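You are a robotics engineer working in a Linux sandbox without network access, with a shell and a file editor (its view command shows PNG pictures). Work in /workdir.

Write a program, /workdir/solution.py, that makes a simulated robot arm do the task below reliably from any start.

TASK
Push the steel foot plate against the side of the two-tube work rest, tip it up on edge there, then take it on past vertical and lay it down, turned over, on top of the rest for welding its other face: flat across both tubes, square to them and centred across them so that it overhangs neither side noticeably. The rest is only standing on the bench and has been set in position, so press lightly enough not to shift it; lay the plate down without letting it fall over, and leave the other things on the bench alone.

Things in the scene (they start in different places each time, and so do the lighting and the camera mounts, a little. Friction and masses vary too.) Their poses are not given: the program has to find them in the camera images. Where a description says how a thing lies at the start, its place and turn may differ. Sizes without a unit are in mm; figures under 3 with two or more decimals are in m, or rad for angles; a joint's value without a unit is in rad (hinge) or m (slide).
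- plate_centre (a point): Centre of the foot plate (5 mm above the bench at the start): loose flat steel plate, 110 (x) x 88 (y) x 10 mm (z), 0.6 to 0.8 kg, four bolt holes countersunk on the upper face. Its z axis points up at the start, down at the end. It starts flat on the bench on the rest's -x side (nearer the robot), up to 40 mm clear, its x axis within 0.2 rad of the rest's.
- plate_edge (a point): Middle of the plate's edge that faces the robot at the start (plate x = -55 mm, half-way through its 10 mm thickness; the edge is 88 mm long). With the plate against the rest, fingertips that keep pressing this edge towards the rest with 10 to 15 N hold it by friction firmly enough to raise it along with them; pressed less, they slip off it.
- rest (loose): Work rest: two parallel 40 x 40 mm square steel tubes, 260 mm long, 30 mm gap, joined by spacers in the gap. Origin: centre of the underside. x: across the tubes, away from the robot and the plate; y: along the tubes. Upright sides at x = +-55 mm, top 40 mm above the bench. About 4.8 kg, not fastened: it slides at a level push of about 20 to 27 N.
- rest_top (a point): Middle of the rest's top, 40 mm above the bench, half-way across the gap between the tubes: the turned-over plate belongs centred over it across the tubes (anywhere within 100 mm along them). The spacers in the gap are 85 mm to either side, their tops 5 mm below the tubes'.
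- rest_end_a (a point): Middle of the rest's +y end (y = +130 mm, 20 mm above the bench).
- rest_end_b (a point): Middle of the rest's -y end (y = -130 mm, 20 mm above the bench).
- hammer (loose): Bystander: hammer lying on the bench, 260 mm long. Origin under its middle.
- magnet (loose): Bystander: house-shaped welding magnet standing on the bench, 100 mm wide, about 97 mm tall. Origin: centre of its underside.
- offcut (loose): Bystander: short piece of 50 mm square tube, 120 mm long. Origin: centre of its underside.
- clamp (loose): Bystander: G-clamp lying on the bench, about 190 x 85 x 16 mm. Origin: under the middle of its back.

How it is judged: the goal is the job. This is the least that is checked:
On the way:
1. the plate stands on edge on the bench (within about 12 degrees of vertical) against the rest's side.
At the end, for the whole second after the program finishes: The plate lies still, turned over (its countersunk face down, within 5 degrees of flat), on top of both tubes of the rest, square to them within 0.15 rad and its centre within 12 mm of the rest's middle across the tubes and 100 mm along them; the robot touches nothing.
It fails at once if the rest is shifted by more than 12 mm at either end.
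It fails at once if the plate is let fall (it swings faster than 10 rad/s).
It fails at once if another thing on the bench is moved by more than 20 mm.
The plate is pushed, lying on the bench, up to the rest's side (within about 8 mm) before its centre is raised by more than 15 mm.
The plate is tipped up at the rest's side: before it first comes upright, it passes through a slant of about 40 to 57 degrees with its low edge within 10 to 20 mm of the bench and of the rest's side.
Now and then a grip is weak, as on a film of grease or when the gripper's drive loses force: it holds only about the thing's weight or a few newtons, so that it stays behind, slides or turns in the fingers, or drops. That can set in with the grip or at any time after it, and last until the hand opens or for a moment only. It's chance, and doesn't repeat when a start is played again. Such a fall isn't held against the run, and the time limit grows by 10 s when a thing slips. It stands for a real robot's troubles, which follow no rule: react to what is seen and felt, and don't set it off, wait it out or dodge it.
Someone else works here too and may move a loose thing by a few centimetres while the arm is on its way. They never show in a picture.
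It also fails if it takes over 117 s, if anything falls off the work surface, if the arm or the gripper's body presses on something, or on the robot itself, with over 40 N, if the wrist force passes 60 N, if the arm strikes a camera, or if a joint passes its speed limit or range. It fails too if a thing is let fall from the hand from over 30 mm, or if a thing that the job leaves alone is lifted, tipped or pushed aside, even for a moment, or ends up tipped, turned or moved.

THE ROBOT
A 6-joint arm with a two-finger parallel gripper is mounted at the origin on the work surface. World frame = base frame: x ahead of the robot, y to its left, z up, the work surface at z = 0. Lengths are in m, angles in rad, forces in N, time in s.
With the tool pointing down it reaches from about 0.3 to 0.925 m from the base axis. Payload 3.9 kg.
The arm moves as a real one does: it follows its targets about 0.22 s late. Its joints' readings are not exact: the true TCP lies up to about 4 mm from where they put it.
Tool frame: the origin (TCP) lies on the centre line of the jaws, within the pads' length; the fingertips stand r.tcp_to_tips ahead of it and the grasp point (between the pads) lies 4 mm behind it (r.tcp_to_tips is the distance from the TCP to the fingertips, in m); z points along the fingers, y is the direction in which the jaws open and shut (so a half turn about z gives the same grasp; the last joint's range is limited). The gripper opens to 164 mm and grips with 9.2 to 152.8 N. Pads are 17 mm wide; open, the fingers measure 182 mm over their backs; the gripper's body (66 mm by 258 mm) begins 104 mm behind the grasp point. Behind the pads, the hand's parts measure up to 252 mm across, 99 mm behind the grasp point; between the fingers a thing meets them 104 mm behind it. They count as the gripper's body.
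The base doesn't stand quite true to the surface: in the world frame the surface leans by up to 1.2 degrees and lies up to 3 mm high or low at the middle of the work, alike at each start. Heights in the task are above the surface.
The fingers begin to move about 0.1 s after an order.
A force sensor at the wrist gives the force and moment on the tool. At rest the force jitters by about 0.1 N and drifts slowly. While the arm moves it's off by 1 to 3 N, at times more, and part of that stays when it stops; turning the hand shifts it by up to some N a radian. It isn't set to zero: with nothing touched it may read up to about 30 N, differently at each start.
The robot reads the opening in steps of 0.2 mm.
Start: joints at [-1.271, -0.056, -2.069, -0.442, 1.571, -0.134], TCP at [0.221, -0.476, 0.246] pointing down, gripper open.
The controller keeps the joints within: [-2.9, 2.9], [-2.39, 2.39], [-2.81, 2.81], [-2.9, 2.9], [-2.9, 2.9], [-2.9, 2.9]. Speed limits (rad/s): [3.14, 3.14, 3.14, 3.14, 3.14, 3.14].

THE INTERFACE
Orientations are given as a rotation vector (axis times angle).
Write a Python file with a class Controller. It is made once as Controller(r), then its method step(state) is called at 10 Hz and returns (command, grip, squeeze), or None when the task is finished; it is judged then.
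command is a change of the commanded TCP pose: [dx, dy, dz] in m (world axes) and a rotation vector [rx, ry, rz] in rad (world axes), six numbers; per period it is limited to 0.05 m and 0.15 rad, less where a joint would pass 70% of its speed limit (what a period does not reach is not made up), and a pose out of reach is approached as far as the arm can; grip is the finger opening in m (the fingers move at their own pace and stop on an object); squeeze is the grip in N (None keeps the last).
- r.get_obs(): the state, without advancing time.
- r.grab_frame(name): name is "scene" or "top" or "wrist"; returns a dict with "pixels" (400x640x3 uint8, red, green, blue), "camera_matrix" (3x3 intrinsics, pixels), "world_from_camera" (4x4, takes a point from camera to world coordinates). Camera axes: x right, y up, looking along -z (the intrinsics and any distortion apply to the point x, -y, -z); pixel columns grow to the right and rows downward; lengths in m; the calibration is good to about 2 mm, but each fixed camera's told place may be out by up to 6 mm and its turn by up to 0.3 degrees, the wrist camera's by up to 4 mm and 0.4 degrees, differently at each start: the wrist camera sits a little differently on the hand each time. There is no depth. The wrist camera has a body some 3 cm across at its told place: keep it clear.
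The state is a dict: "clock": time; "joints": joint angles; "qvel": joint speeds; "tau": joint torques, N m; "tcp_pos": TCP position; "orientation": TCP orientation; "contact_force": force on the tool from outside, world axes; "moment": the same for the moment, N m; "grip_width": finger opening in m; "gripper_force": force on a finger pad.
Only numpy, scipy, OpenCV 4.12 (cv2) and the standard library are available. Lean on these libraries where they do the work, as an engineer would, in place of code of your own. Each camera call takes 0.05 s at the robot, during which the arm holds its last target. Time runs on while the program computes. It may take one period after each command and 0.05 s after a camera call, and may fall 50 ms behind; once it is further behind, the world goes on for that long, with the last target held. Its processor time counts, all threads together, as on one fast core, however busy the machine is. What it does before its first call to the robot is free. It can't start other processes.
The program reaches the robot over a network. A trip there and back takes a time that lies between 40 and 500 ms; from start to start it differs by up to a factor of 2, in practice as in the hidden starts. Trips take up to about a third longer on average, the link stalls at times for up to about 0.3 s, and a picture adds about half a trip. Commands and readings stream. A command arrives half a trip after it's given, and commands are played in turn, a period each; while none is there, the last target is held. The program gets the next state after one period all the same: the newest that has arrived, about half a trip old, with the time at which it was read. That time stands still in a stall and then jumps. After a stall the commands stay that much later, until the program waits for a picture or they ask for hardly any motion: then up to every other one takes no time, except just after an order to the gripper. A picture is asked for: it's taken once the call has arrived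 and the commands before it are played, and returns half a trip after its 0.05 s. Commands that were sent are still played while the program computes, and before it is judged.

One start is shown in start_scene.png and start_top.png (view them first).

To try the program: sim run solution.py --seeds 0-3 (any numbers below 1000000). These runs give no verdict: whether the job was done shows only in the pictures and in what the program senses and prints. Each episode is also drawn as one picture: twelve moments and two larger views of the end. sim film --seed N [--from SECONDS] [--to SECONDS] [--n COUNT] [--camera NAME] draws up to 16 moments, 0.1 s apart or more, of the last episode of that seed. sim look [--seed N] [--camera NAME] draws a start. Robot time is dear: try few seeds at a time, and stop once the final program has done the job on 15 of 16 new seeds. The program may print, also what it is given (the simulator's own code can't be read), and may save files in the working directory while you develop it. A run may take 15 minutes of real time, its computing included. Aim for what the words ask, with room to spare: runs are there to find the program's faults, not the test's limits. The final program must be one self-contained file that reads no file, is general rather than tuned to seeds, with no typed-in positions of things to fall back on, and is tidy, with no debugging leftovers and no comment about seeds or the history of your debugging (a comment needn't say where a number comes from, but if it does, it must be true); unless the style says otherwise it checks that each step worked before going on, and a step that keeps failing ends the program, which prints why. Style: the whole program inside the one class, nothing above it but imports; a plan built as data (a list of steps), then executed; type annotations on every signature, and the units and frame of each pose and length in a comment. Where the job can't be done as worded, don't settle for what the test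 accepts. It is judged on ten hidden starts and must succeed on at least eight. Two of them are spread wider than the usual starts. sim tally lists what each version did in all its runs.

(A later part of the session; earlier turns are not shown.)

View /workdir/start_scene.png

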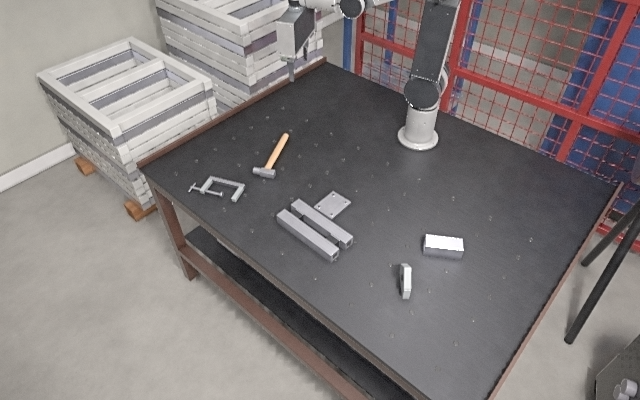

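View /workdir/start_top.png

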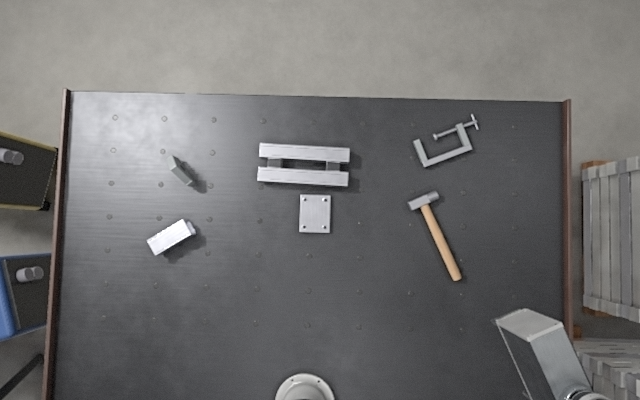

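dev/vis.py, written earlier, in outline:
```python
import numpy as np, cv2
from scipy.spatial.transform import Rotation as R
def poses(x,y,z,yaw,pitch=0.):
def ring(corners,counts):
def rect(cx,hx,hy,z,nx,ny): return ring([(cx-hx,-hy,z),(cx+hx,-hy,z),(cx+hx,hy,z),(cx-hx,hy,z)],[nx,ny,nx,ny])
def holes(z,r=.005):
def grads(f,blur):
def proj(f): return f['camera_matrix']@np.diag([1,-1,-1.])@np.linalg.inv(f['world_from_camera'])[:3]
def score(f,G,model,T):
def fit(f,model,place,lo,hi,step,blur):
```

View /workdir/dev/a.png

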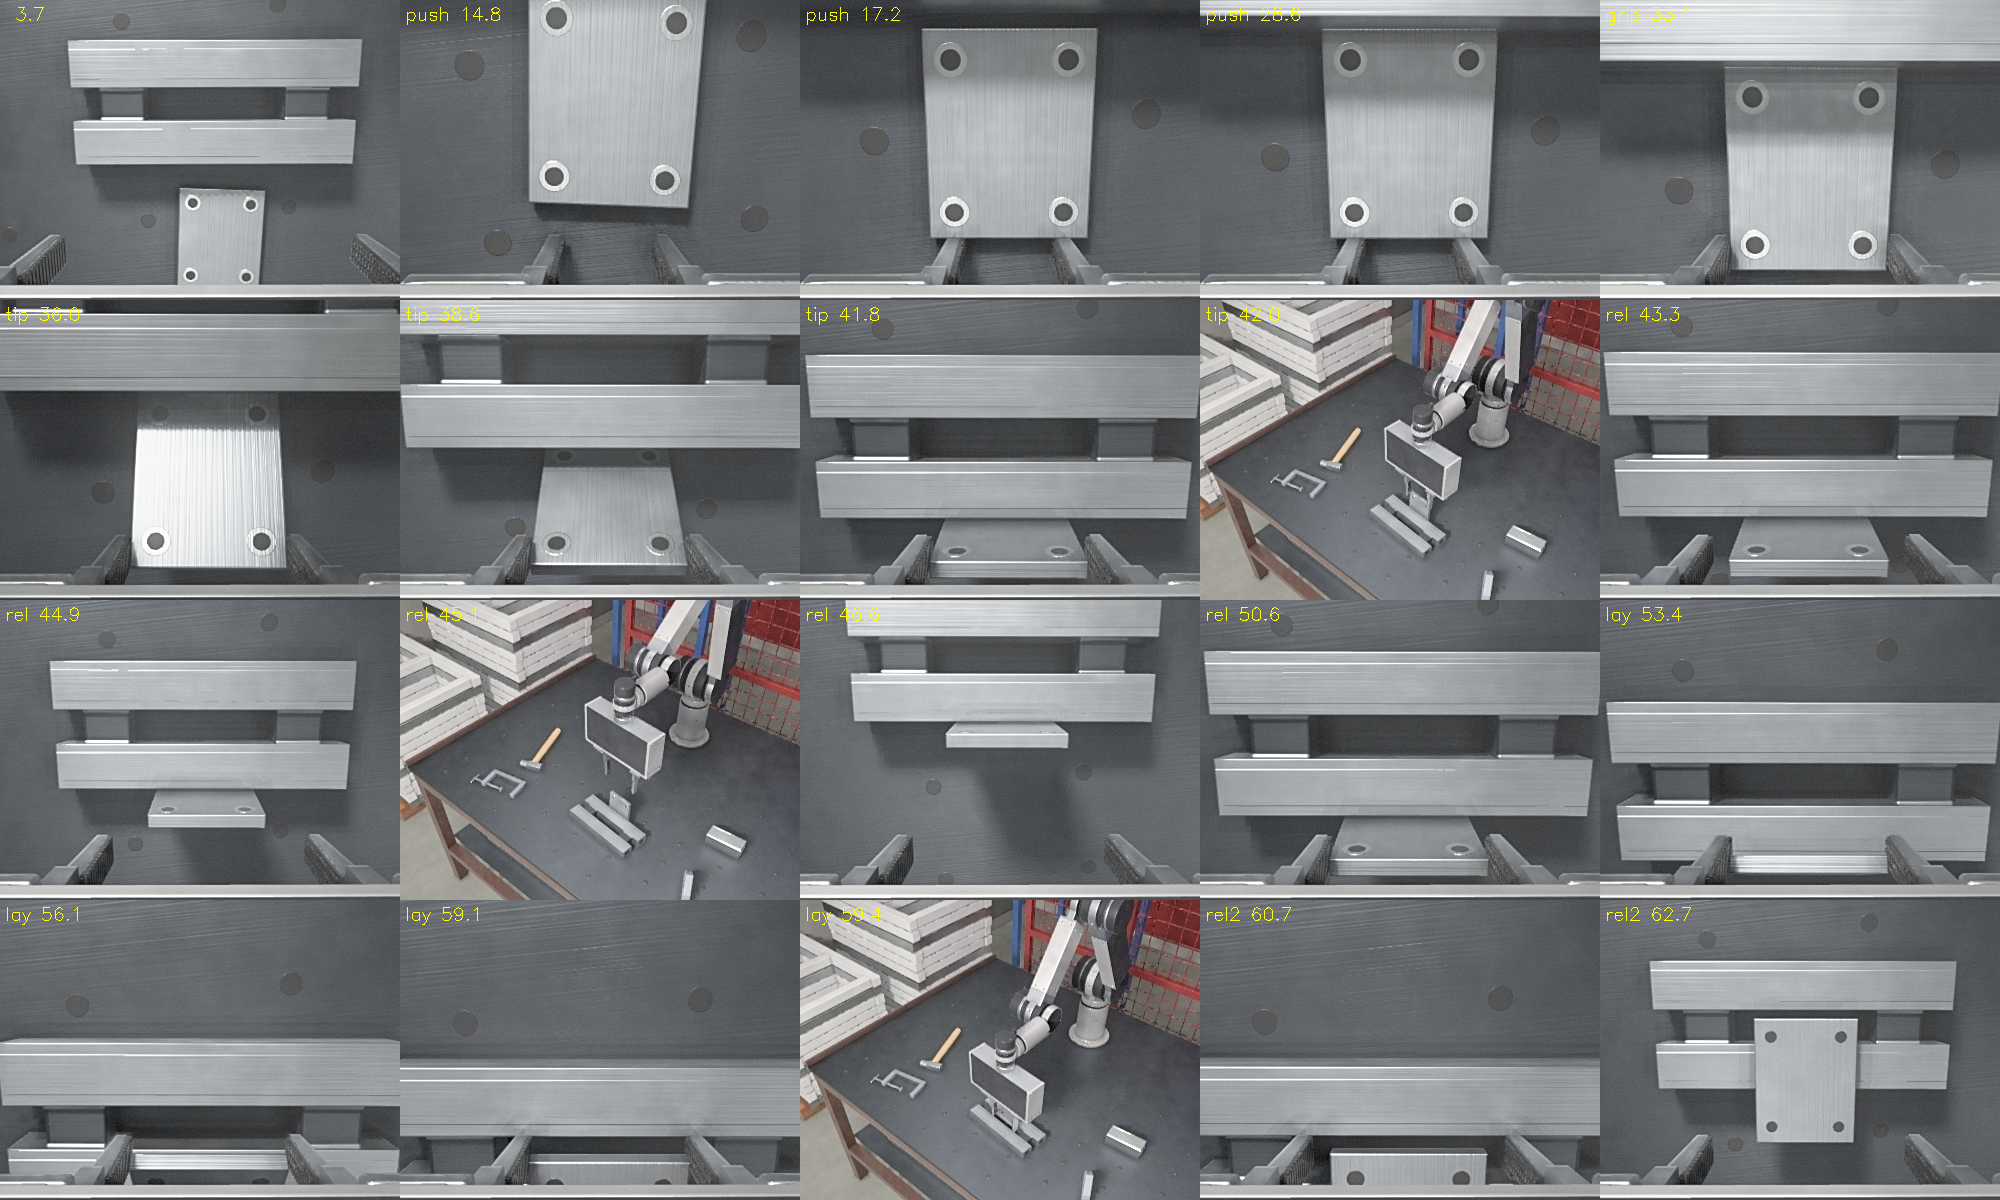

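```bash
cd /workdir && cp dev/p1.pkl dev/keep1.pkl && cat > dev/v4.py <<'E'
import pickle,sys;sys.path.insert(0,'dev')
from vis import *
from scipy.optimize import minimize
np.set_printoptions(precision=2,suppress=True)
log,fr=[],[];fh=open('dev/keep1.pkl','rb')
while 1:
    try:k,v=pickle.load(fh)
    except Exception:break
    (log if k=='s' else fr).append(v)
F=log[-1]['F']
out=[]
END=ring([(-.055,-.044,-.005),(-.055,-.044,.005),(-.055,.044,.005),(-.055,.044,-.005)],[3,8,3,8])
for n,f,s,t in fr:
    if n!='wrist':continue
    tip=F[:3,:3].T@(s['tcp_pos']-F[:3,3])-[0,0,.008]
    q,sc=fit(f,REST,lambda x,y,z,a:F@poses(x,y,z,a),(-.004,-.004,-.006,-.01),(.004,.004,.006,.01),(.002,.002,.002,.01),1.2)
    line='%5.1f %5s tip %s rest %s %.2f'%(s['clock'],t,tip*1e3,q*1e3,sc)
    c=s['clock']
    if c<34 or c>62:
        p,sc=fit(f,PL,lambda x,y,z,a:F@poses(x,y,z,a),(-.15 if c<34 else -.06,-.012,0 if c<34 else .04,-.05),(-.1 if c<34 else -.03,0,.01 if c<34 else .05,.02),(.003,.003,.002,.02),1.5)
        line+=' plate %s %.2f'%(p*1e3,sc);out.append(draw(f,PL,F@poses(*p)))
    elif 41<c<51:
        p,sc=fit(f,END,lambda x,y,z,a:F@poses(x,y,z,a,np.pi/2),(-.07,-.008,.05,-.02),(-.05,0,.056,.02),(.001,.002,.002,.02),1.)
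        line+=' stand %s %.2f'%(p*1e3,sc);out.append(draw(f,END,F@poses(*p,np.pi/2)))
    print(line)
cv2.imwrite('dev/a.png',np.vstack([np.hstack([o[100:600,340:940] for o in out[i:i+3]]) for i in (2,5,8)]))
E
python3 dev/v4.py
```

View /workdir/dev/a.png

```text
  3.7       tip [-79.53   6.25 200.62] rest [ 0.   -0.12 -1.38 -0.62] 0.69 plate [-141.     -7.69    3.12  -36.25] 0.68
 14.8  push tip [-220.35   -8.17    1.06] rest [ -5.88  -5.88  -7.88 -19.38] 0.00 plate [-140.06   -6.56    3.38  -36.25] 0.66
 17.2  push tip [-180.19   -8.01    0.66] rest [ -5.5    5.88  -6.88 -16.87] 0.05 plate [-118.69   -4.5     3.75    3.75] 0.74
 28.6  push tip [-171.17   -7.94    0.31] rest [ 1.   -0.62 -4.   -1.25] 0.15 plate [-109.69   -4.5     3.62    3.75] 0.71
 33.1  grip tip [-152.7    -6.52   -0.71] rest [ 0.62  1.13 -1.38 -0.62] 0.19 plate [-109.87   -3.56    3.5    -5.  ] 0.67
 36.0   tip tip [-141.43   -4.84   48.76] rest [ 0.38  0.75 -1.63 -0.62] 0.35
 38.6   tip tip [-106.39   -4.9    83.67] rest [ 0.12  0.62 -2.    0.62] 0.53
 41.8   tip tip [-55.66  -4.91  95.3 ] rest [ 0.25  0.62 -1.38 -1.25] 0.70 stand [-66.88  -2.    50.12  -5.  ] 0.64
 43.3   rel tip [-57.01  -5.04  93.99] rest [ 0.12  0.62 -1.38 -0.62] 0.70 stand [-66.    -1.75  52.38   1.25] 0.68
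 44.9   rel tip [-59.89  -4.89 180.51] rest [ 0.    0.   -1.5   0.62] 0.68 stand [-65.88  -2.38  53.25   1.25] 0.69
 46.6   rel tip [-119.81   -4.88  180.61] rest [-0.12  0.   -1.88 -0.62] 0.55 stand [-65.75  -2.12  53.75   1.25] 0.67
 50.6   rel tip [-57.52  -4.91  94.08] rest [ 0.25  0.5  -1.    0.  ] 0.69 stand [-66.62  -2.    50.75   0.  ] 0.65
 53.4   lay tip [-25.36  -4.9   90.21] rest [ 0.25  0.75 -1.13 -1.88] 0.64
 56.1   lay tip [-0.4  -4.86 70.51] rest [ 0.38  0.75 -1.13 -1.88] 0.48
 59.1   lay tip [10.56 -4.89 40.15] rest [ 0.5   0.88 -0.5  -1.25] 0.41
 60.7  rel2 tip [ 9.91 -4.95 39.57] rest [ 0.5   0.62 -0.5   1.25] 0.42
 62.7  rel2 tip [-59.84  -4.92 180.53] rest [ 0.   -0.12 -1.38 -1.25] 0.61 plate [-47.81  -2.44  43.13  -2.5 ] 0.69
```

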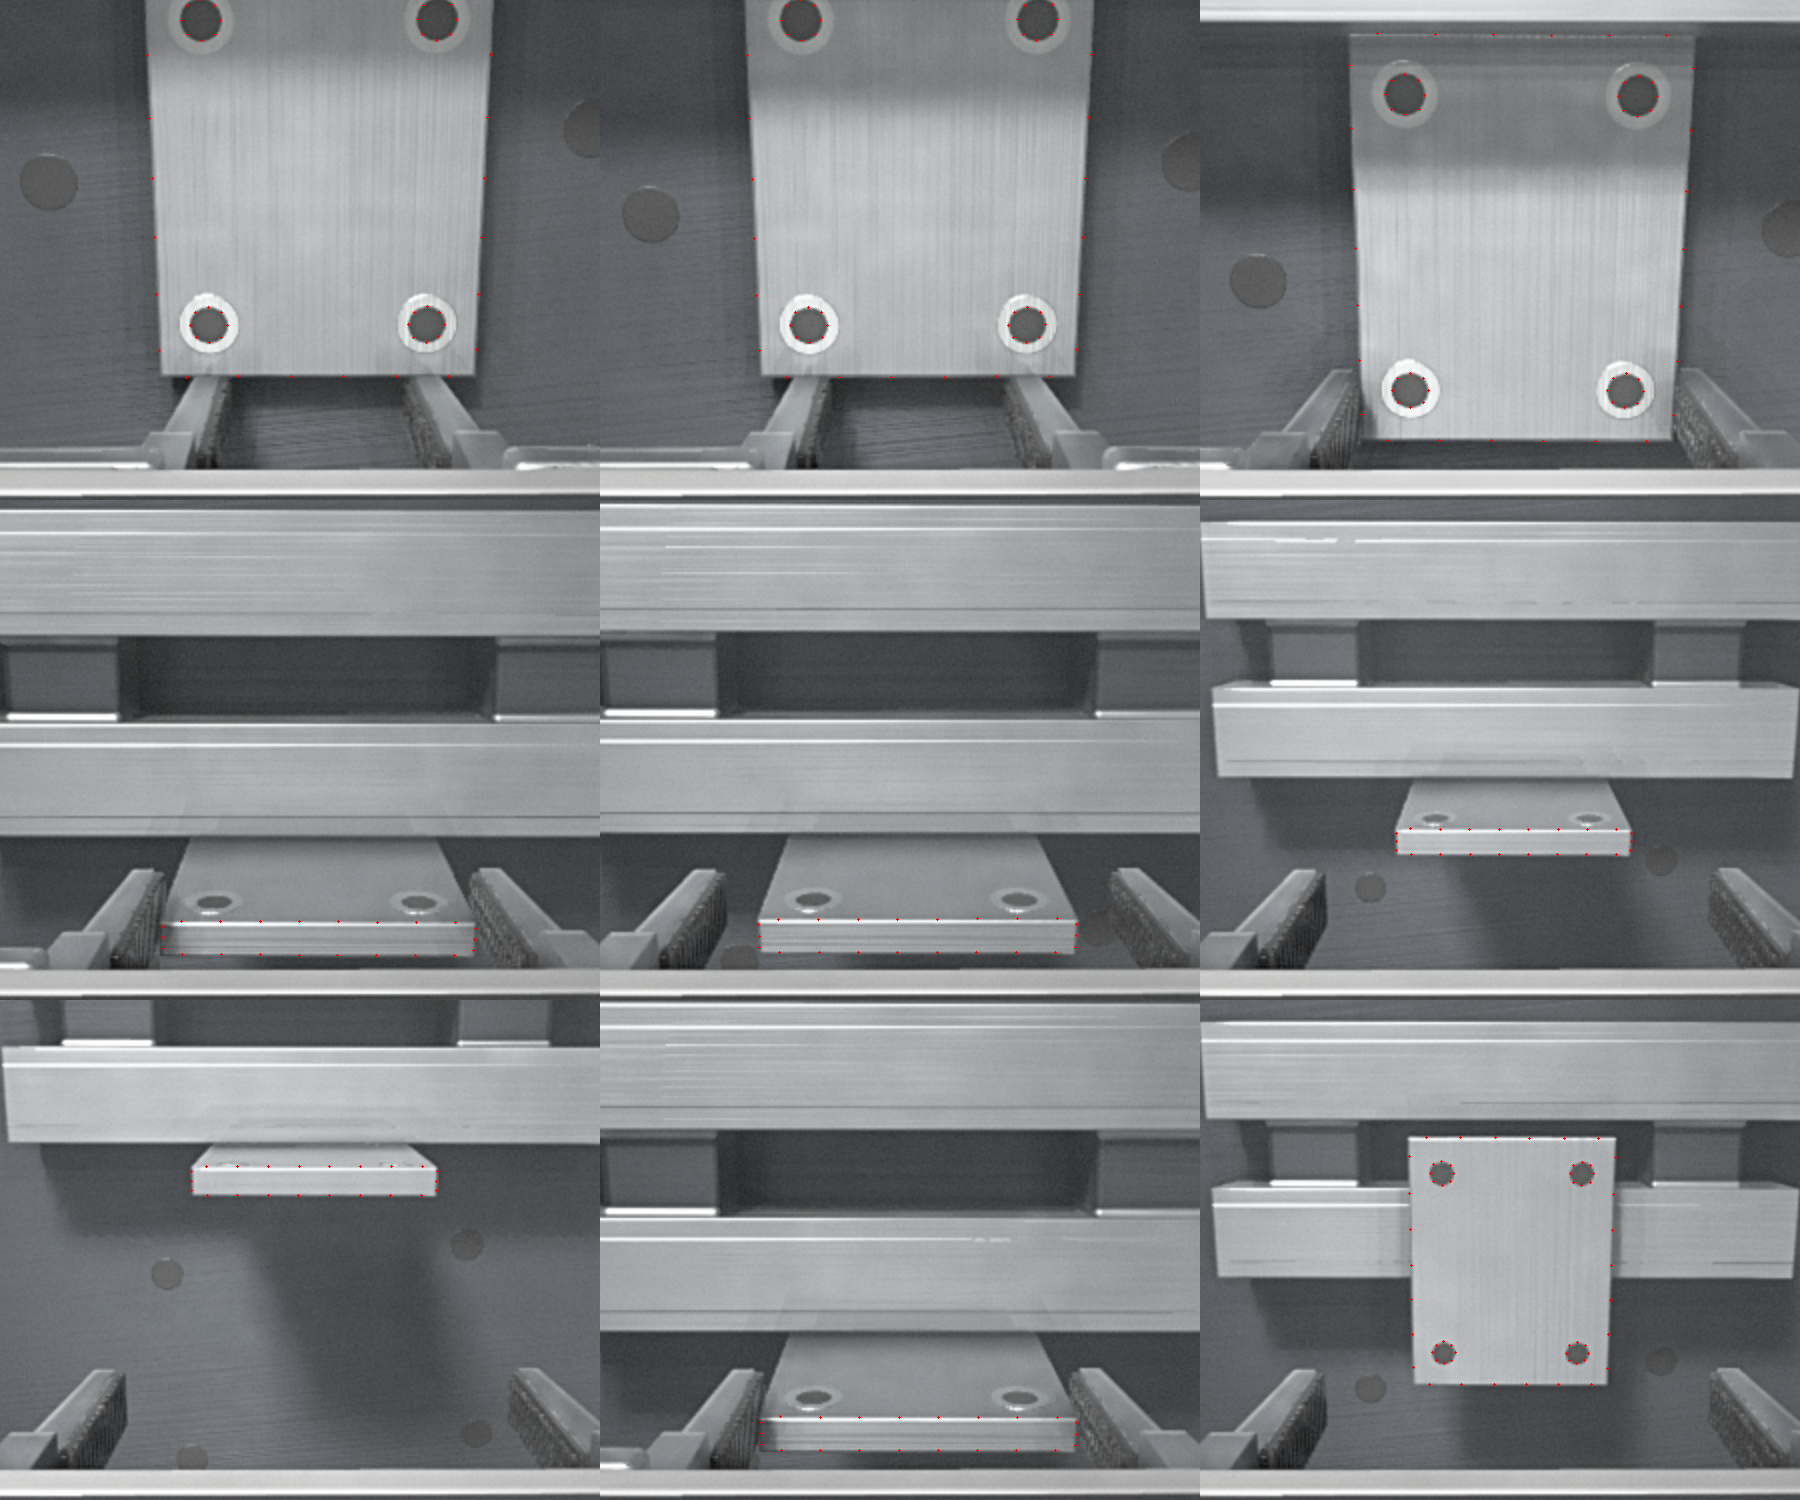

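```bash
cd /workdir && cat > dev/v5.py <<'E'
import pickle,sys;sys.path.insert(0,'dev')
from vis import *
from scipy.optimize import minimize
np.set_printoptions(precision=2,suppress=True)
log,fr=[],[];fh=open('dev/keep1.pkl','rb')
while 1:
    try:k,v=pickle.load(fh)
    except Exception:break
    (log if k=='s' else fr).append(v)
F=log[-1]['F']
out=[]
END=ring([(-.055,-.044,-.005),(-.055,-.044,.005),(-.055,.044,.005),(-.055,.044,-.005)],[3,8,3,8])
big=rect(0,.055,.044,.005,20,8)
for n,f,s,t in fr:
    c=s['clock']
    if n!='wrist' or not 35<c<51:continue
    tip=F[:3,:3].T@(s['tcp_pos']-F[:3,3])-[0,0,.008]
    M=np.vstack([big,holes(.005)]) if c<37 else np.vstack([big[big[:,0]<.02],holes(.005)[:16],END])
    th=.52 if c<37 else 1.05 if c<40 else 1.57
    place=lambda x,y,z,a,p:F@poses(x,y,z,a,p)
    x0=-.055-.055*np.cos(th)-.005*np.sin(th);z0=.055*np.sin(th)+.005*np.cos(th)-.0015
    p,sc=fit(f,M,place,(x0-.008,-.004,z0-.004,-.01,th-.1),(x0+.004,0,z0+.004,.01,th+.1),(.0015,.002,.002,.01,.025),1.)
    T=poses(*p)
    print('%.1f'%c,'tip',tip*1e3,p[:3]*1e3,np.degrees(p[4]),round(sc,2),'low corners',(T@[.055,0,-.005,1])[[0,2]]*1e3,(T@[.055,0,.005,1])[[0,2]]*1e3,'top',(T@[-.055,0,0,1])[[0,2]]*1e3)
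    out.append(draw(f,M,place(*p)))
cv2.imwrite('dev/a.png',np.vstack([np.hstack([o[100:600,340:940] for o in out[i:i+3]]) for i in (0,3)]))
E
python3 dev/v5.py
```

View /workdir/dev/a.png

```text
36.0 tip [-141.43   -4.84   48.76] [-105.25   -1.75   28.79] 27.734738270551418 0.61 low corners [-58.89  -1.23] [-54.24   7.62] top [-153.93   54.39]
38.6 tip [-106.39   -4.9    83.67] [-87.58  -1.75  47.07] 55.5948110587877 0.58 low corners [-60.63  -1.13] [-52.38   4.52] top [-118.66   92.45]
41.8 tip [-55.66  -4.91  95.3 ] [-63.17  -1.63  53.38] 87.35815882635269 0.59 low corners [-65.63  -1.79] [-55.64  -1.33] top [-65.7  108.32]
43.3 tip [-57.01  -5.04  93.99] [-63.17  -1.75  54.75] 87.98483141477702 0.63 low corners [-66.23  -0.39] [-56.24  -0.04] top [-65.1  109.72]
44.9 tip [-59.89  -4.89 180.51] [-63.92  -2.12  56.5 ] 88.88007796966893 0.62 low corners [-67.84   1.42] [-57.84   1.61] top [-64.99 111.49]
46.6 tip [-119.81   -4.88  180.61] [-63.17  -2.    55.5 ] 87.44768348184188 0.55 low corners [-65.71   0.34] [-55.72   0.78] top [-65.62 110.45]
50.6 tip [-57.52  -4.91  94.08] [-63.36  -1.75  53.63] 87.80578210379865 0.59 low corners [-66.25  -1.52] [-56.25  -1.14] top [-65.46 108.59]
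```

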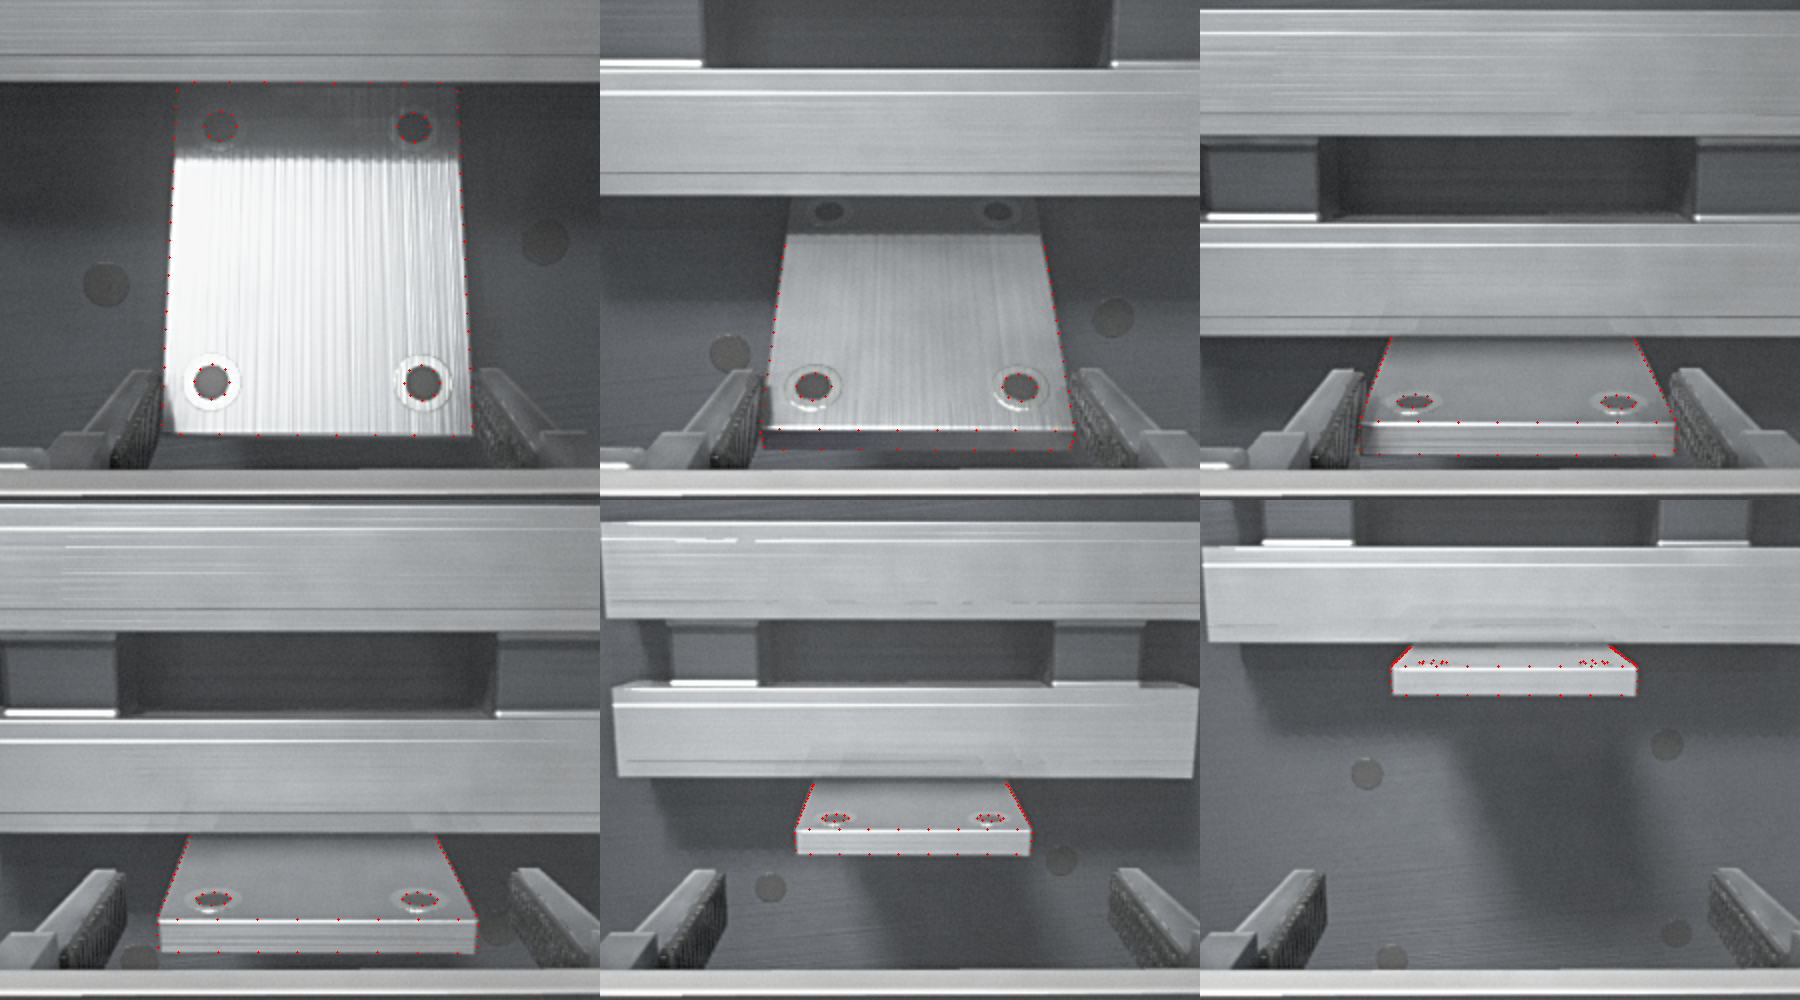

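```bash
cd /workdir && which gcc cc g++; cat > dev/planar.py <<'E'
# quasi-static planar model: plate between two pads, bench, rest corner.  mm, N.  x=0 at the rest's side.
import numpy as np
from scipy.optimize import minimize
def rot(a): return np.array([[np.cos(a),np.sin(a)],[-np.sin(a),np.cos(a)]])  # pitch about +y acting on (x,z)
C=np.array([[-55,-5],[55,-5],[55,5],[-55,5.]])
def clip(P):
    for n,d in(((1,0),8.5),((-1,0),8.5),((0,-1),0.)):
        Q=[]
        for i in range(len(P)):
            a,b=P[i],P[(i+1)%len(P)];da=a[0]*n[0]+a[1]*n[1]-d;db=b[0]*n[0]+b[1]*n[1]-d
            if da<=0:Q.append(a)
            if da*db<0:Q.append(a+(b-a)*da/(da-db))
        P=Q
    return np.array(P)
def area(P): return 0 if len(P)<3 else abs(np.dot(P[:,0],np.roll(P[:,1],1))-np.dot(P[:,1],np.roll(P[:,0],1)))/2
def J(r): return np.array([[1,0,r[1]],[0,1,-r[0]]])
def simulate(q,path,N=9.2,mup=1.,mu=.55,mur=.4,W=7.5):
    q=np.array(q,float);out=[];fn={}
    for h0,h1 in zip(path[:-1],path[1:]):
        R=rot(q[2]);P=C@R.T+q[:2];Rh=rot(h0[2])
        L=clip(list((P-h0[:2])@Rh));A=area(L)
        if A<1: out.append(np.r_[q,0,0,0,0,0,0]);break
        pts=L@Rh.T+h0[:2];Js=np.array([J(p-q[:2]) for p in pts]);vs=np.array([J(p-h0[:2])@(h1-h0) for p in pts]);cap=2*mup*N/len(pts)
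        con=[]
        for i,p in enumerate(P):
            if p[1]<3:con.append((('b',i),p,np.array([0,1.]),p[1],mu))
            if p[1]<39 and -3<p[0]<3:con.append((('w',i),p,np.array([-1.,0]),-p[0],mur))
            if 37<p[1]<43 and (1<p[0]<40 or 70<p[0]<110):con.append((('t',i),p,np.array([0,1.]),p[1]-40,mur))
        for k,c in enumerate(([0,40.],[40,40.])):
            l=R.T@(c-q[:2])
            if abs(l[0])<55 and 2<l[1]<8:con.append((('c',k),np.array(c),-R[:,1],l[1]-5,mur))
        d=np.zeros(3);K=60.;e=.004
        for it in range(150):
            M=np.diag([.02,.02,30.]);b=np.array([0,-W,0.])
            w=cap/np.sqrt(((Js@d-vs)**2).sum(1)+e*e)
            M=M+np.einsum('i,iab,iac->bc',w,Js,Js);b=b+np.einsum('i,iab,ia->b',w,Js,vs)
            fr=np.zeros(2)
            for key,p,n,g,m in con:
                j=J(p-q[:2]);jn=n@j;t=np.array([n[1],-n[0]]);jt=t@j;pen=-(g+jn@d)
                f=fn[key]=.8*fn.get(key,0)+.2*max(K*pen,0)
                if pen>0:M=M+K*np.outer(jn,jn);b=b-K*g*jn
                wt=m*f/np.hypot(jt@d,e);M=M+wt*np.outer(jt,jt)
                if key[0]!='b':fr+=-f*n+wt*(jt@d)*t
            dn=np.linalg.solve(M,b);done=np.abs((dn-d)*[1,1,50]).max()<2e-4 and it>12;d=d+.8*(dn-d)
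            if done:break
        q=q+d;end=rot(h1[2]).T@(rot(q[2])@[-55,0]+q[:2]-h1[:2])
        out.append(np.r_[q,A,end,fr[0],(C@rot(q[2]).T+q[:2])[:,1].min(),0])
    return np.array(out)
def show(o,n=6):
    for r in o[np.linspace(0,len(o)-1,n).astype(int)]:
        print('  c(%.1f %.1f) ang %.1f area %.0f end-in-pad (%.1f %.1f) Frest %.1f low %.1f'%(r[0],r[1],np.degrees(r[2]),*r[3:8]))
if __name__=='__main__':
    th=np.linspace(0,np.pi/2,120);a,b=100,5.5
    path=np.c_[-10*np.sin(th)-a*np.cos(th)+b*np.sin(th),a*np.sin(th)+b*np.cos(th)-3.7,0*th]
    for mup in(1,.7):
        print('tip',mup);show(simulate([-55,5,0],path,mup=mup),4)
        ph=th[::-1];p2=np.c_[63*np.cos(ph)-5*np.sin(ph),40+63*np.sin(ph)+5*np.cos(ph)-6.4+4*np.cos(ph),0*ph]
        print('lay');show(simulate([-10.5,55,np.pi/2],p2,mup=mup),4)
E
time python3 dev/planar.py
```

```text
tip 1
  c(-55.1 5.7) ang 0.7 area 139 end-in-pad (-10.0 3.2) Frest 0.5 low -0.0
  c(-50.9 30.2) ang 28.0 area 80 end-in-pad (-10.8 4.7) Frest 2.5 low -0.0
  c(-35.3 47.8) ang 55.0 area 37 end-in-pad (-12.6 7.4) Frest 16.3 low -0.2
  c(-10.9 54.9) ang 83.6 area 23 end-in-pad (-12.6 13.3) Frest 10.9 low -0.3
lay
  c(-9.7 55.1) ang 90.0 area 107 end-in-pad (-5.5 13.4) Frest 0.0 low 0.1
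  c(0.9 54.3) ang 113.8 area 83 end-in-pad (-4.3 12.1) Frest 3.5 low 2.0
  c(3.7 49.2) ang 141.6 area 44 end-in-pad (-5.1 10.2) Frest 2.2 low 11.1
  c(2.6 45.2) ang 173.0 area 27 end-in-pad (-5.8 9.3) Frest -2.3 low 33.6
tip 0.7
  c(-55.1 5.7) ang 0.7 area 139 end-in-pad (-10.0 3.2) Frest 0.7 low -0.0
  c(-50.9 30.1) ang 27.9 area 75 end-in-pad (-10.9 4.4) Frest 5.3 low -0.0
  c(-35.5 47.8) ang 54.9 area 35 end-in-pad (-12.8 7.3) Frest 12.6 low -0.1
  c(-11.0 55.0) ang 83.6 area 22 end-in-pad (-12.7 13.3) Frest 8.7 low -0.2
lay
  c(-9.7 55.1) ang 90.0 area 107 end-in-pad (-5.5 13.4) Frest 0.0 low 0.1
  c(0.7 53.7) ang 113.8 area 78 end-in-pad (-4.5 11.5) Frest 2.9 low 1.4
  c(3.3 48.8) ang 142.0 area 42 end-in-pad (-5.3 9.5) Frest 2.0 low 11.0
  c(2.5 45.2) ang 173.6 area 26 end-in-pad (-5.9 8.7) Frest -2.3 low 34.1
which: no gcc in (/usr/local/sbin:/usr/local/bin:/usr/sbin:/usr/bin:/sbin:/bin)
which: no cc in (/usr/local/sbin:/usr/local/bin:/usr/sbin:/usr/bin:/sbin:/bin)
which: no g++ in (/usr/local/sbin:/usr/local/bin:/usr/sbin:/usr/bin:/sbin:/bin)

real	0m1.653s
user	0m2.132s
sys	0m0.088s
```

```bash
cd /workdir && cat > dev/opt1.py <<'E'
import sys;sys.path.insert(0,'dev')
from planar import *
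from multiprocessing import Pool
def path(e0,e1,em,t0,t1,dx=0,dz=0,n=70):
    o=[]
    for u in np.linspace(0,1,n):
        th=u*np.pi/2;t=np.radians(t0+(t1-t0)*u)
        end=np.array([-10*np.sin(th),0])+rot(th)@[-110,5]
        e=np.array(e0)*(1-u)+np.array(e1)*u+4*u*(1-u)*np.array(em)
        o.append(np.r_[end-rot(t)@e+[dx,dz],t])
    return np.array(o)
def one(a):
    ex,t1,N=a
    e0=(ex,3);e1=np.array([ex*np.cos(np.radians(90-t1)),3-ex*np.sin(np.radians(90-t1))]);em=np.zeros(2)
    for k in range(3):
        o=simulate([-55,5,0],path(e0,e1,em,0,t1),N=N)
        th=np.radians(90-t1);rad=np.array([-np.cos(th),np.sin(th)])
        e1=o[-1,4:6]-.7*rad;m=o[len(o)//2,4:6];r2=np.array([-np.cos(th/2),np.sin(th/2)]);em=m-.7*r2-(np.array(e0)+e1)/2
    s='ex %d tilt %d N %d e1 %s em %s\n'%(ex,t1,N,e1.round(1),em.round(1))
    for kw,d in(({},(0,0)),(dict(mup=.7,W=8,mu=.7),(0,1.3)),(dict(mup=1.3,W=6,mu=.3),(0,-1.3)),(dict(mup=.7,W=8),(-1.5,1.3)),(dict(mu=.7),(1.5,-1))):
        o=simulate([-55,5,0],path(e0,e1,em,0,t1,*d),N=N,**kw)
        s+='   ang %.1f cx %.1f minarea %.0f end %s Fmax %.1f lowmax %.1f\n'%(np.degrees(o[-1,2]),o[-1,0],o[:,3].min(),o[-1,4:6].round(1),np.convolve(o[:,6],np.ones(5)/5).max(),o[:,7].max())
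    return s
if __name__=='__main__':
    print(''.join(Pool(4).map(one,[(ex,t,N) for ex in(-3,-6,-10) for t in(0,40) for N in(9.2,14)])))
E
OMP_NUM_THREADS=1 python3 dev/opt1.py
```

```text
ex -3 tilt 0 N 9 e1 [-0.9  3.6] em [ 0.9 -0.3]
   ang 90.1 cx -4.9 minarea 33 end [-0.7  3.6] Fmax 6.3 lowmax -0.0
   ang 89.6 cx -5.3 minarea 17 end [-1.6  2.3] Fmax 6.0 lowmax -0.0
   ang 91.2 cx -4.6 minarea 48 end [0.8 4.9] Fmax 4.6 lowmax -0.0
   ang 89.6 cx -5.3 minarea 17 end [-0.1  2.3] Fmax 5.2 lowmax -0.0
   ang 90.5 cx -4.7 minarea 45 end [-1.6  4.6] Fmax 7.2 lowmax -0.0
ex -3 tilt 0 N 14 e1 [-0.6  3.6] em [ 0.8 -0.2]
   ang 90.1 cx -4.9 minarea 33 end [-0.4  3.5] Fmax 7.3 lowmax -0.0
   ang 89.5 cx -5.4 minarea 18 end [-1.4  2.2] Fmax 6.5 lowmax -0.0
   ang 91.3 cx -4.5 minarea 48 end [1.1 4.8] Fmax 5.2 lowmax 0.0
   ang 89.8 cx -5.7 minarea 20 end [0.  2.2] Fmax 0.0 lowmax -0.0
   ang 90.5 cx -4.7 minarea 45 end [-1.2  4.5] Fmax 8.2 lowmax -0.0
ex -3 tilt 40 N 9 e1 [-0.4  3.5] em [ 0.3 -0. ]
   ang 89.9 cx -5.1 minarea 44 end [-0.5  3.3] Fmax 1.1 lowmax 0.5
   ang 89.2 cx -6.3 minarea 20 end [-1.   1.2] Fmax 0.1 lowmax -0.0
   ang 90.8 cx -4.7 minarea 64 end [-0.4  5.1] Fmax 3.7 lowmax -0.0
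   ang 89.0 cx -5.9 minarea 29 end [0.2 2.2] Fmax 3.7 lowmax -0.0
   ang 90.6 cx -4.7 minarea 50 end [-1.4  3.8] Fmax 5.0 lowmax 0.0
ex -3 tilt 40 N 14 e1 [-0.5  3.5] em [0.  0.6]
   ang 89.9 cx -5.1 minarea 44 end [-0.6  3.3] Fmax 1.4 lowmax 0.5
   ang 89.2 cx -5.8 minarea 28 end [-1.2  1.9] Fmax 0.7 lowmax 0.8
   ang 91.0 cx -4.6 minarea 67 end [-0.3  5.4] Fmax 5.5 lowmax 0.1
   ang 89.1 cx -5.8 minarea 34 end [0.1 2.5] Fmax 0.8 lowmax 0.3
   ang 90.6 cx -4.7 minarea 51 end [-1.5  3.9] Fmax 4.6 lowmax -0.0
ex -6 tilt 0 N 9 e1 [-4.4  6.4] em [ 1.2 -1.8]
   ang 90.0 cx -4.9 minarea 38 end [-4.3  6.3] Fmax 14.1 lowmax -0.0
   ang 89.6 cx -5.3 minarea 20 end [-5.1  5. ] Fmax 13.7 lowmax -0.0
   ang 90.5 cx -4.6 minarea 57 end [-3.6  7.6] Fmax 10.0 lowmax -0.0
   ang 89.5 cx -5.3 minarea 20 end [-3.7  5. ] Fmax 12.2 lowmax -0.0
   ang 90.1 cx -4.8 minarea 48 end [-5.6  7.3] Fmax 14.4 lowmax -0.0
ex -6 tilt 0 N 14 e1 [-4.2  6.2] em [ 1.1 -1.6]
   ang 90.0 cx -4.9 minarea 38 end [-4.1  6. ] Fmax 16.9 lowmax -0.0
   ang 89.5 cx -5.2 minarea 22 end [-4.9  4.8] Fmax 16.7 lowmax -0.0
   ang 87.3 cx -7.5 minarea 39 end [-9.3  8.5] Fmax 30.9 lowmax 14.7
   ang 89.5 cx -5.3 minarea 23 end [-3.5  4.7] Fmax 14.4 lowmax -0.0
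   ang 90.1 cx -4.8 minarea 49 end [-5.4  7. ] Fmax 16.7 lowmax 0.0
ex -6 tilt 40 N 9 e1 [-4.4  3.8] em [ 0.9 -0.3]
   ang 90.0 cx -4.9 minarea 50 end [-4.2  3.8] Fmax 7.3 lowmax 0.0
   ang 89.1 cx -5.7 minarea 25 end [-4.7  1.7] Fmax 6.7 lowmax -0.0
   ang 91.1 cx -4.5 minarea 74 end [-3.9  5.7] Fmax 5.6 lowmax -0.0
   ang 88.9 cx -5.9 minarea 30 end [-3.8  2.4] Fmax 8.8 lowmax -0.0
   ang 90.8 cx -4.5 minarea 57 end [-5.1  4.4] Fmax 10.3 lowmax 0.0
ex -6 tilt 40 N 14 e1 [-4.1  3.9] em [0.3 0.3]
   ang 90.0 cx -5.0 minarea 51 end [-4.   3.9] Fmax 7.2 lowmax 0.8
   ang 89.2 cx -5.8 minarea 28 end [-4.4  1.9] Fmax 3.4 lowmax 0.0
   ang 90.7 cx -4.7 minarea 71 end [-4.1  5.5] Fmax 27.6 lowmax 5.5
   ang 89.0 cx -5.9 minarea 36 end [-3.5  2.7] Fmax 4.5 lowmax 0.0
   ang 90.5 cx -4.5 minarea 55 end [-5.   4.3] Fmax 11.8 lowmax -0.0
ex -10 tilt 0 N 9 e1 [-10.8  10.2] em [-0.1 -2.3]
   ang 89.9 cx -5.0 minarea 25 end [-10.9  10.1] Fmax 14.6 lowmax -0.0
   ang 89.8 cx -5.0 minarea 19 end [-11.1   8.8] Fmax 14.1 lowmax -0.0
   ang 90.1 cx -4.8 minarea 32 end [-10.5  11.3] Fmax 11.1 lowmax 0.0
   ang 89.4 cx -5.4 minarea 24 end [-10.2   8.8] Fmax 13.4 lowmax -0.0
   ang 90.9 cx -4.5 minarea 28 end [-10.9  11.1] Fmax 12.9 lowmax -0.0
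ex -10 tilt 0 N 14 e1 [-10.8   9.9] em [-0.3 -1.7]
   ang 89.9 cx -4.9 minarea 24 end [-10.9   9.7] Fmax 17.2 lowmax -0.0
   ang 89.7 cx -5.1 minarea 18 end [-11.3   8.4] Fmax 17.2 lowmax -0.0
   ang 90.0 cx -4.9 minarea 29 end [-10.8  10.9] Fmax 12.5 lowmax 1.5
   ang 89.5 cx -5.3 minarea 25 end [-10.2   8.4] Fmax 17.1 lowmax -0.0
   ang 90.6 cx -4.4 minarea 25 end [-11.1  10.7] Fmax 15.5 lowmax 0.7
ex -10 tilt 40 N 9 e1 [-9.5  4.7] em [ 1.  -0.3]
   ang 89.9 cx -4.9 minarea 44 end [-9.4  4.6] Fmax 9.2 lowmax -0.0
   ang 89.4 cx -5.4 minarea 31 end [-9.4  3. ] Fmax 10.8 lowmax -0.0
   ang 90.8 cx -4.6 minarea 62 end [-9.4  6.3] Fmax 5.4 lowmax 1.0
   ang 88.9 cx -5.9 minarea 35 end [-9.   3.3] Fmax 12.1 lowmax -0.0
   ang 91.7 cx -4.3 minarea 57 end [-9.4  5.9] Fmax 7.4 lowmax 0.0
ex -10 tilt 40 N 14 e1 [-9.4  4.5] em [0.6 0.2]
   ang 90.1 cx -4.9 minarea 46 end [-9.4  4.7] Fmax 1.2 lowmax 0.8
   ang 89.6 cx -5.7 minarea 30 end [-9.3  2.8] Fmax 0.0 lowmax 0.0
   ang 92.2 cx -4.2 minarea 82 end [-8.   7.3] Fmax 27.7 lowmax 6.0
   ang 88.9 cx -5.9 minarea 34 end [-8.8  3.1] Fmax 12.0 lowmax -0.0
   ang 92.1 cx -4.4 minarea 63 end [-9.8  6.7] Fmax 1.8 lowmax 1.0
```

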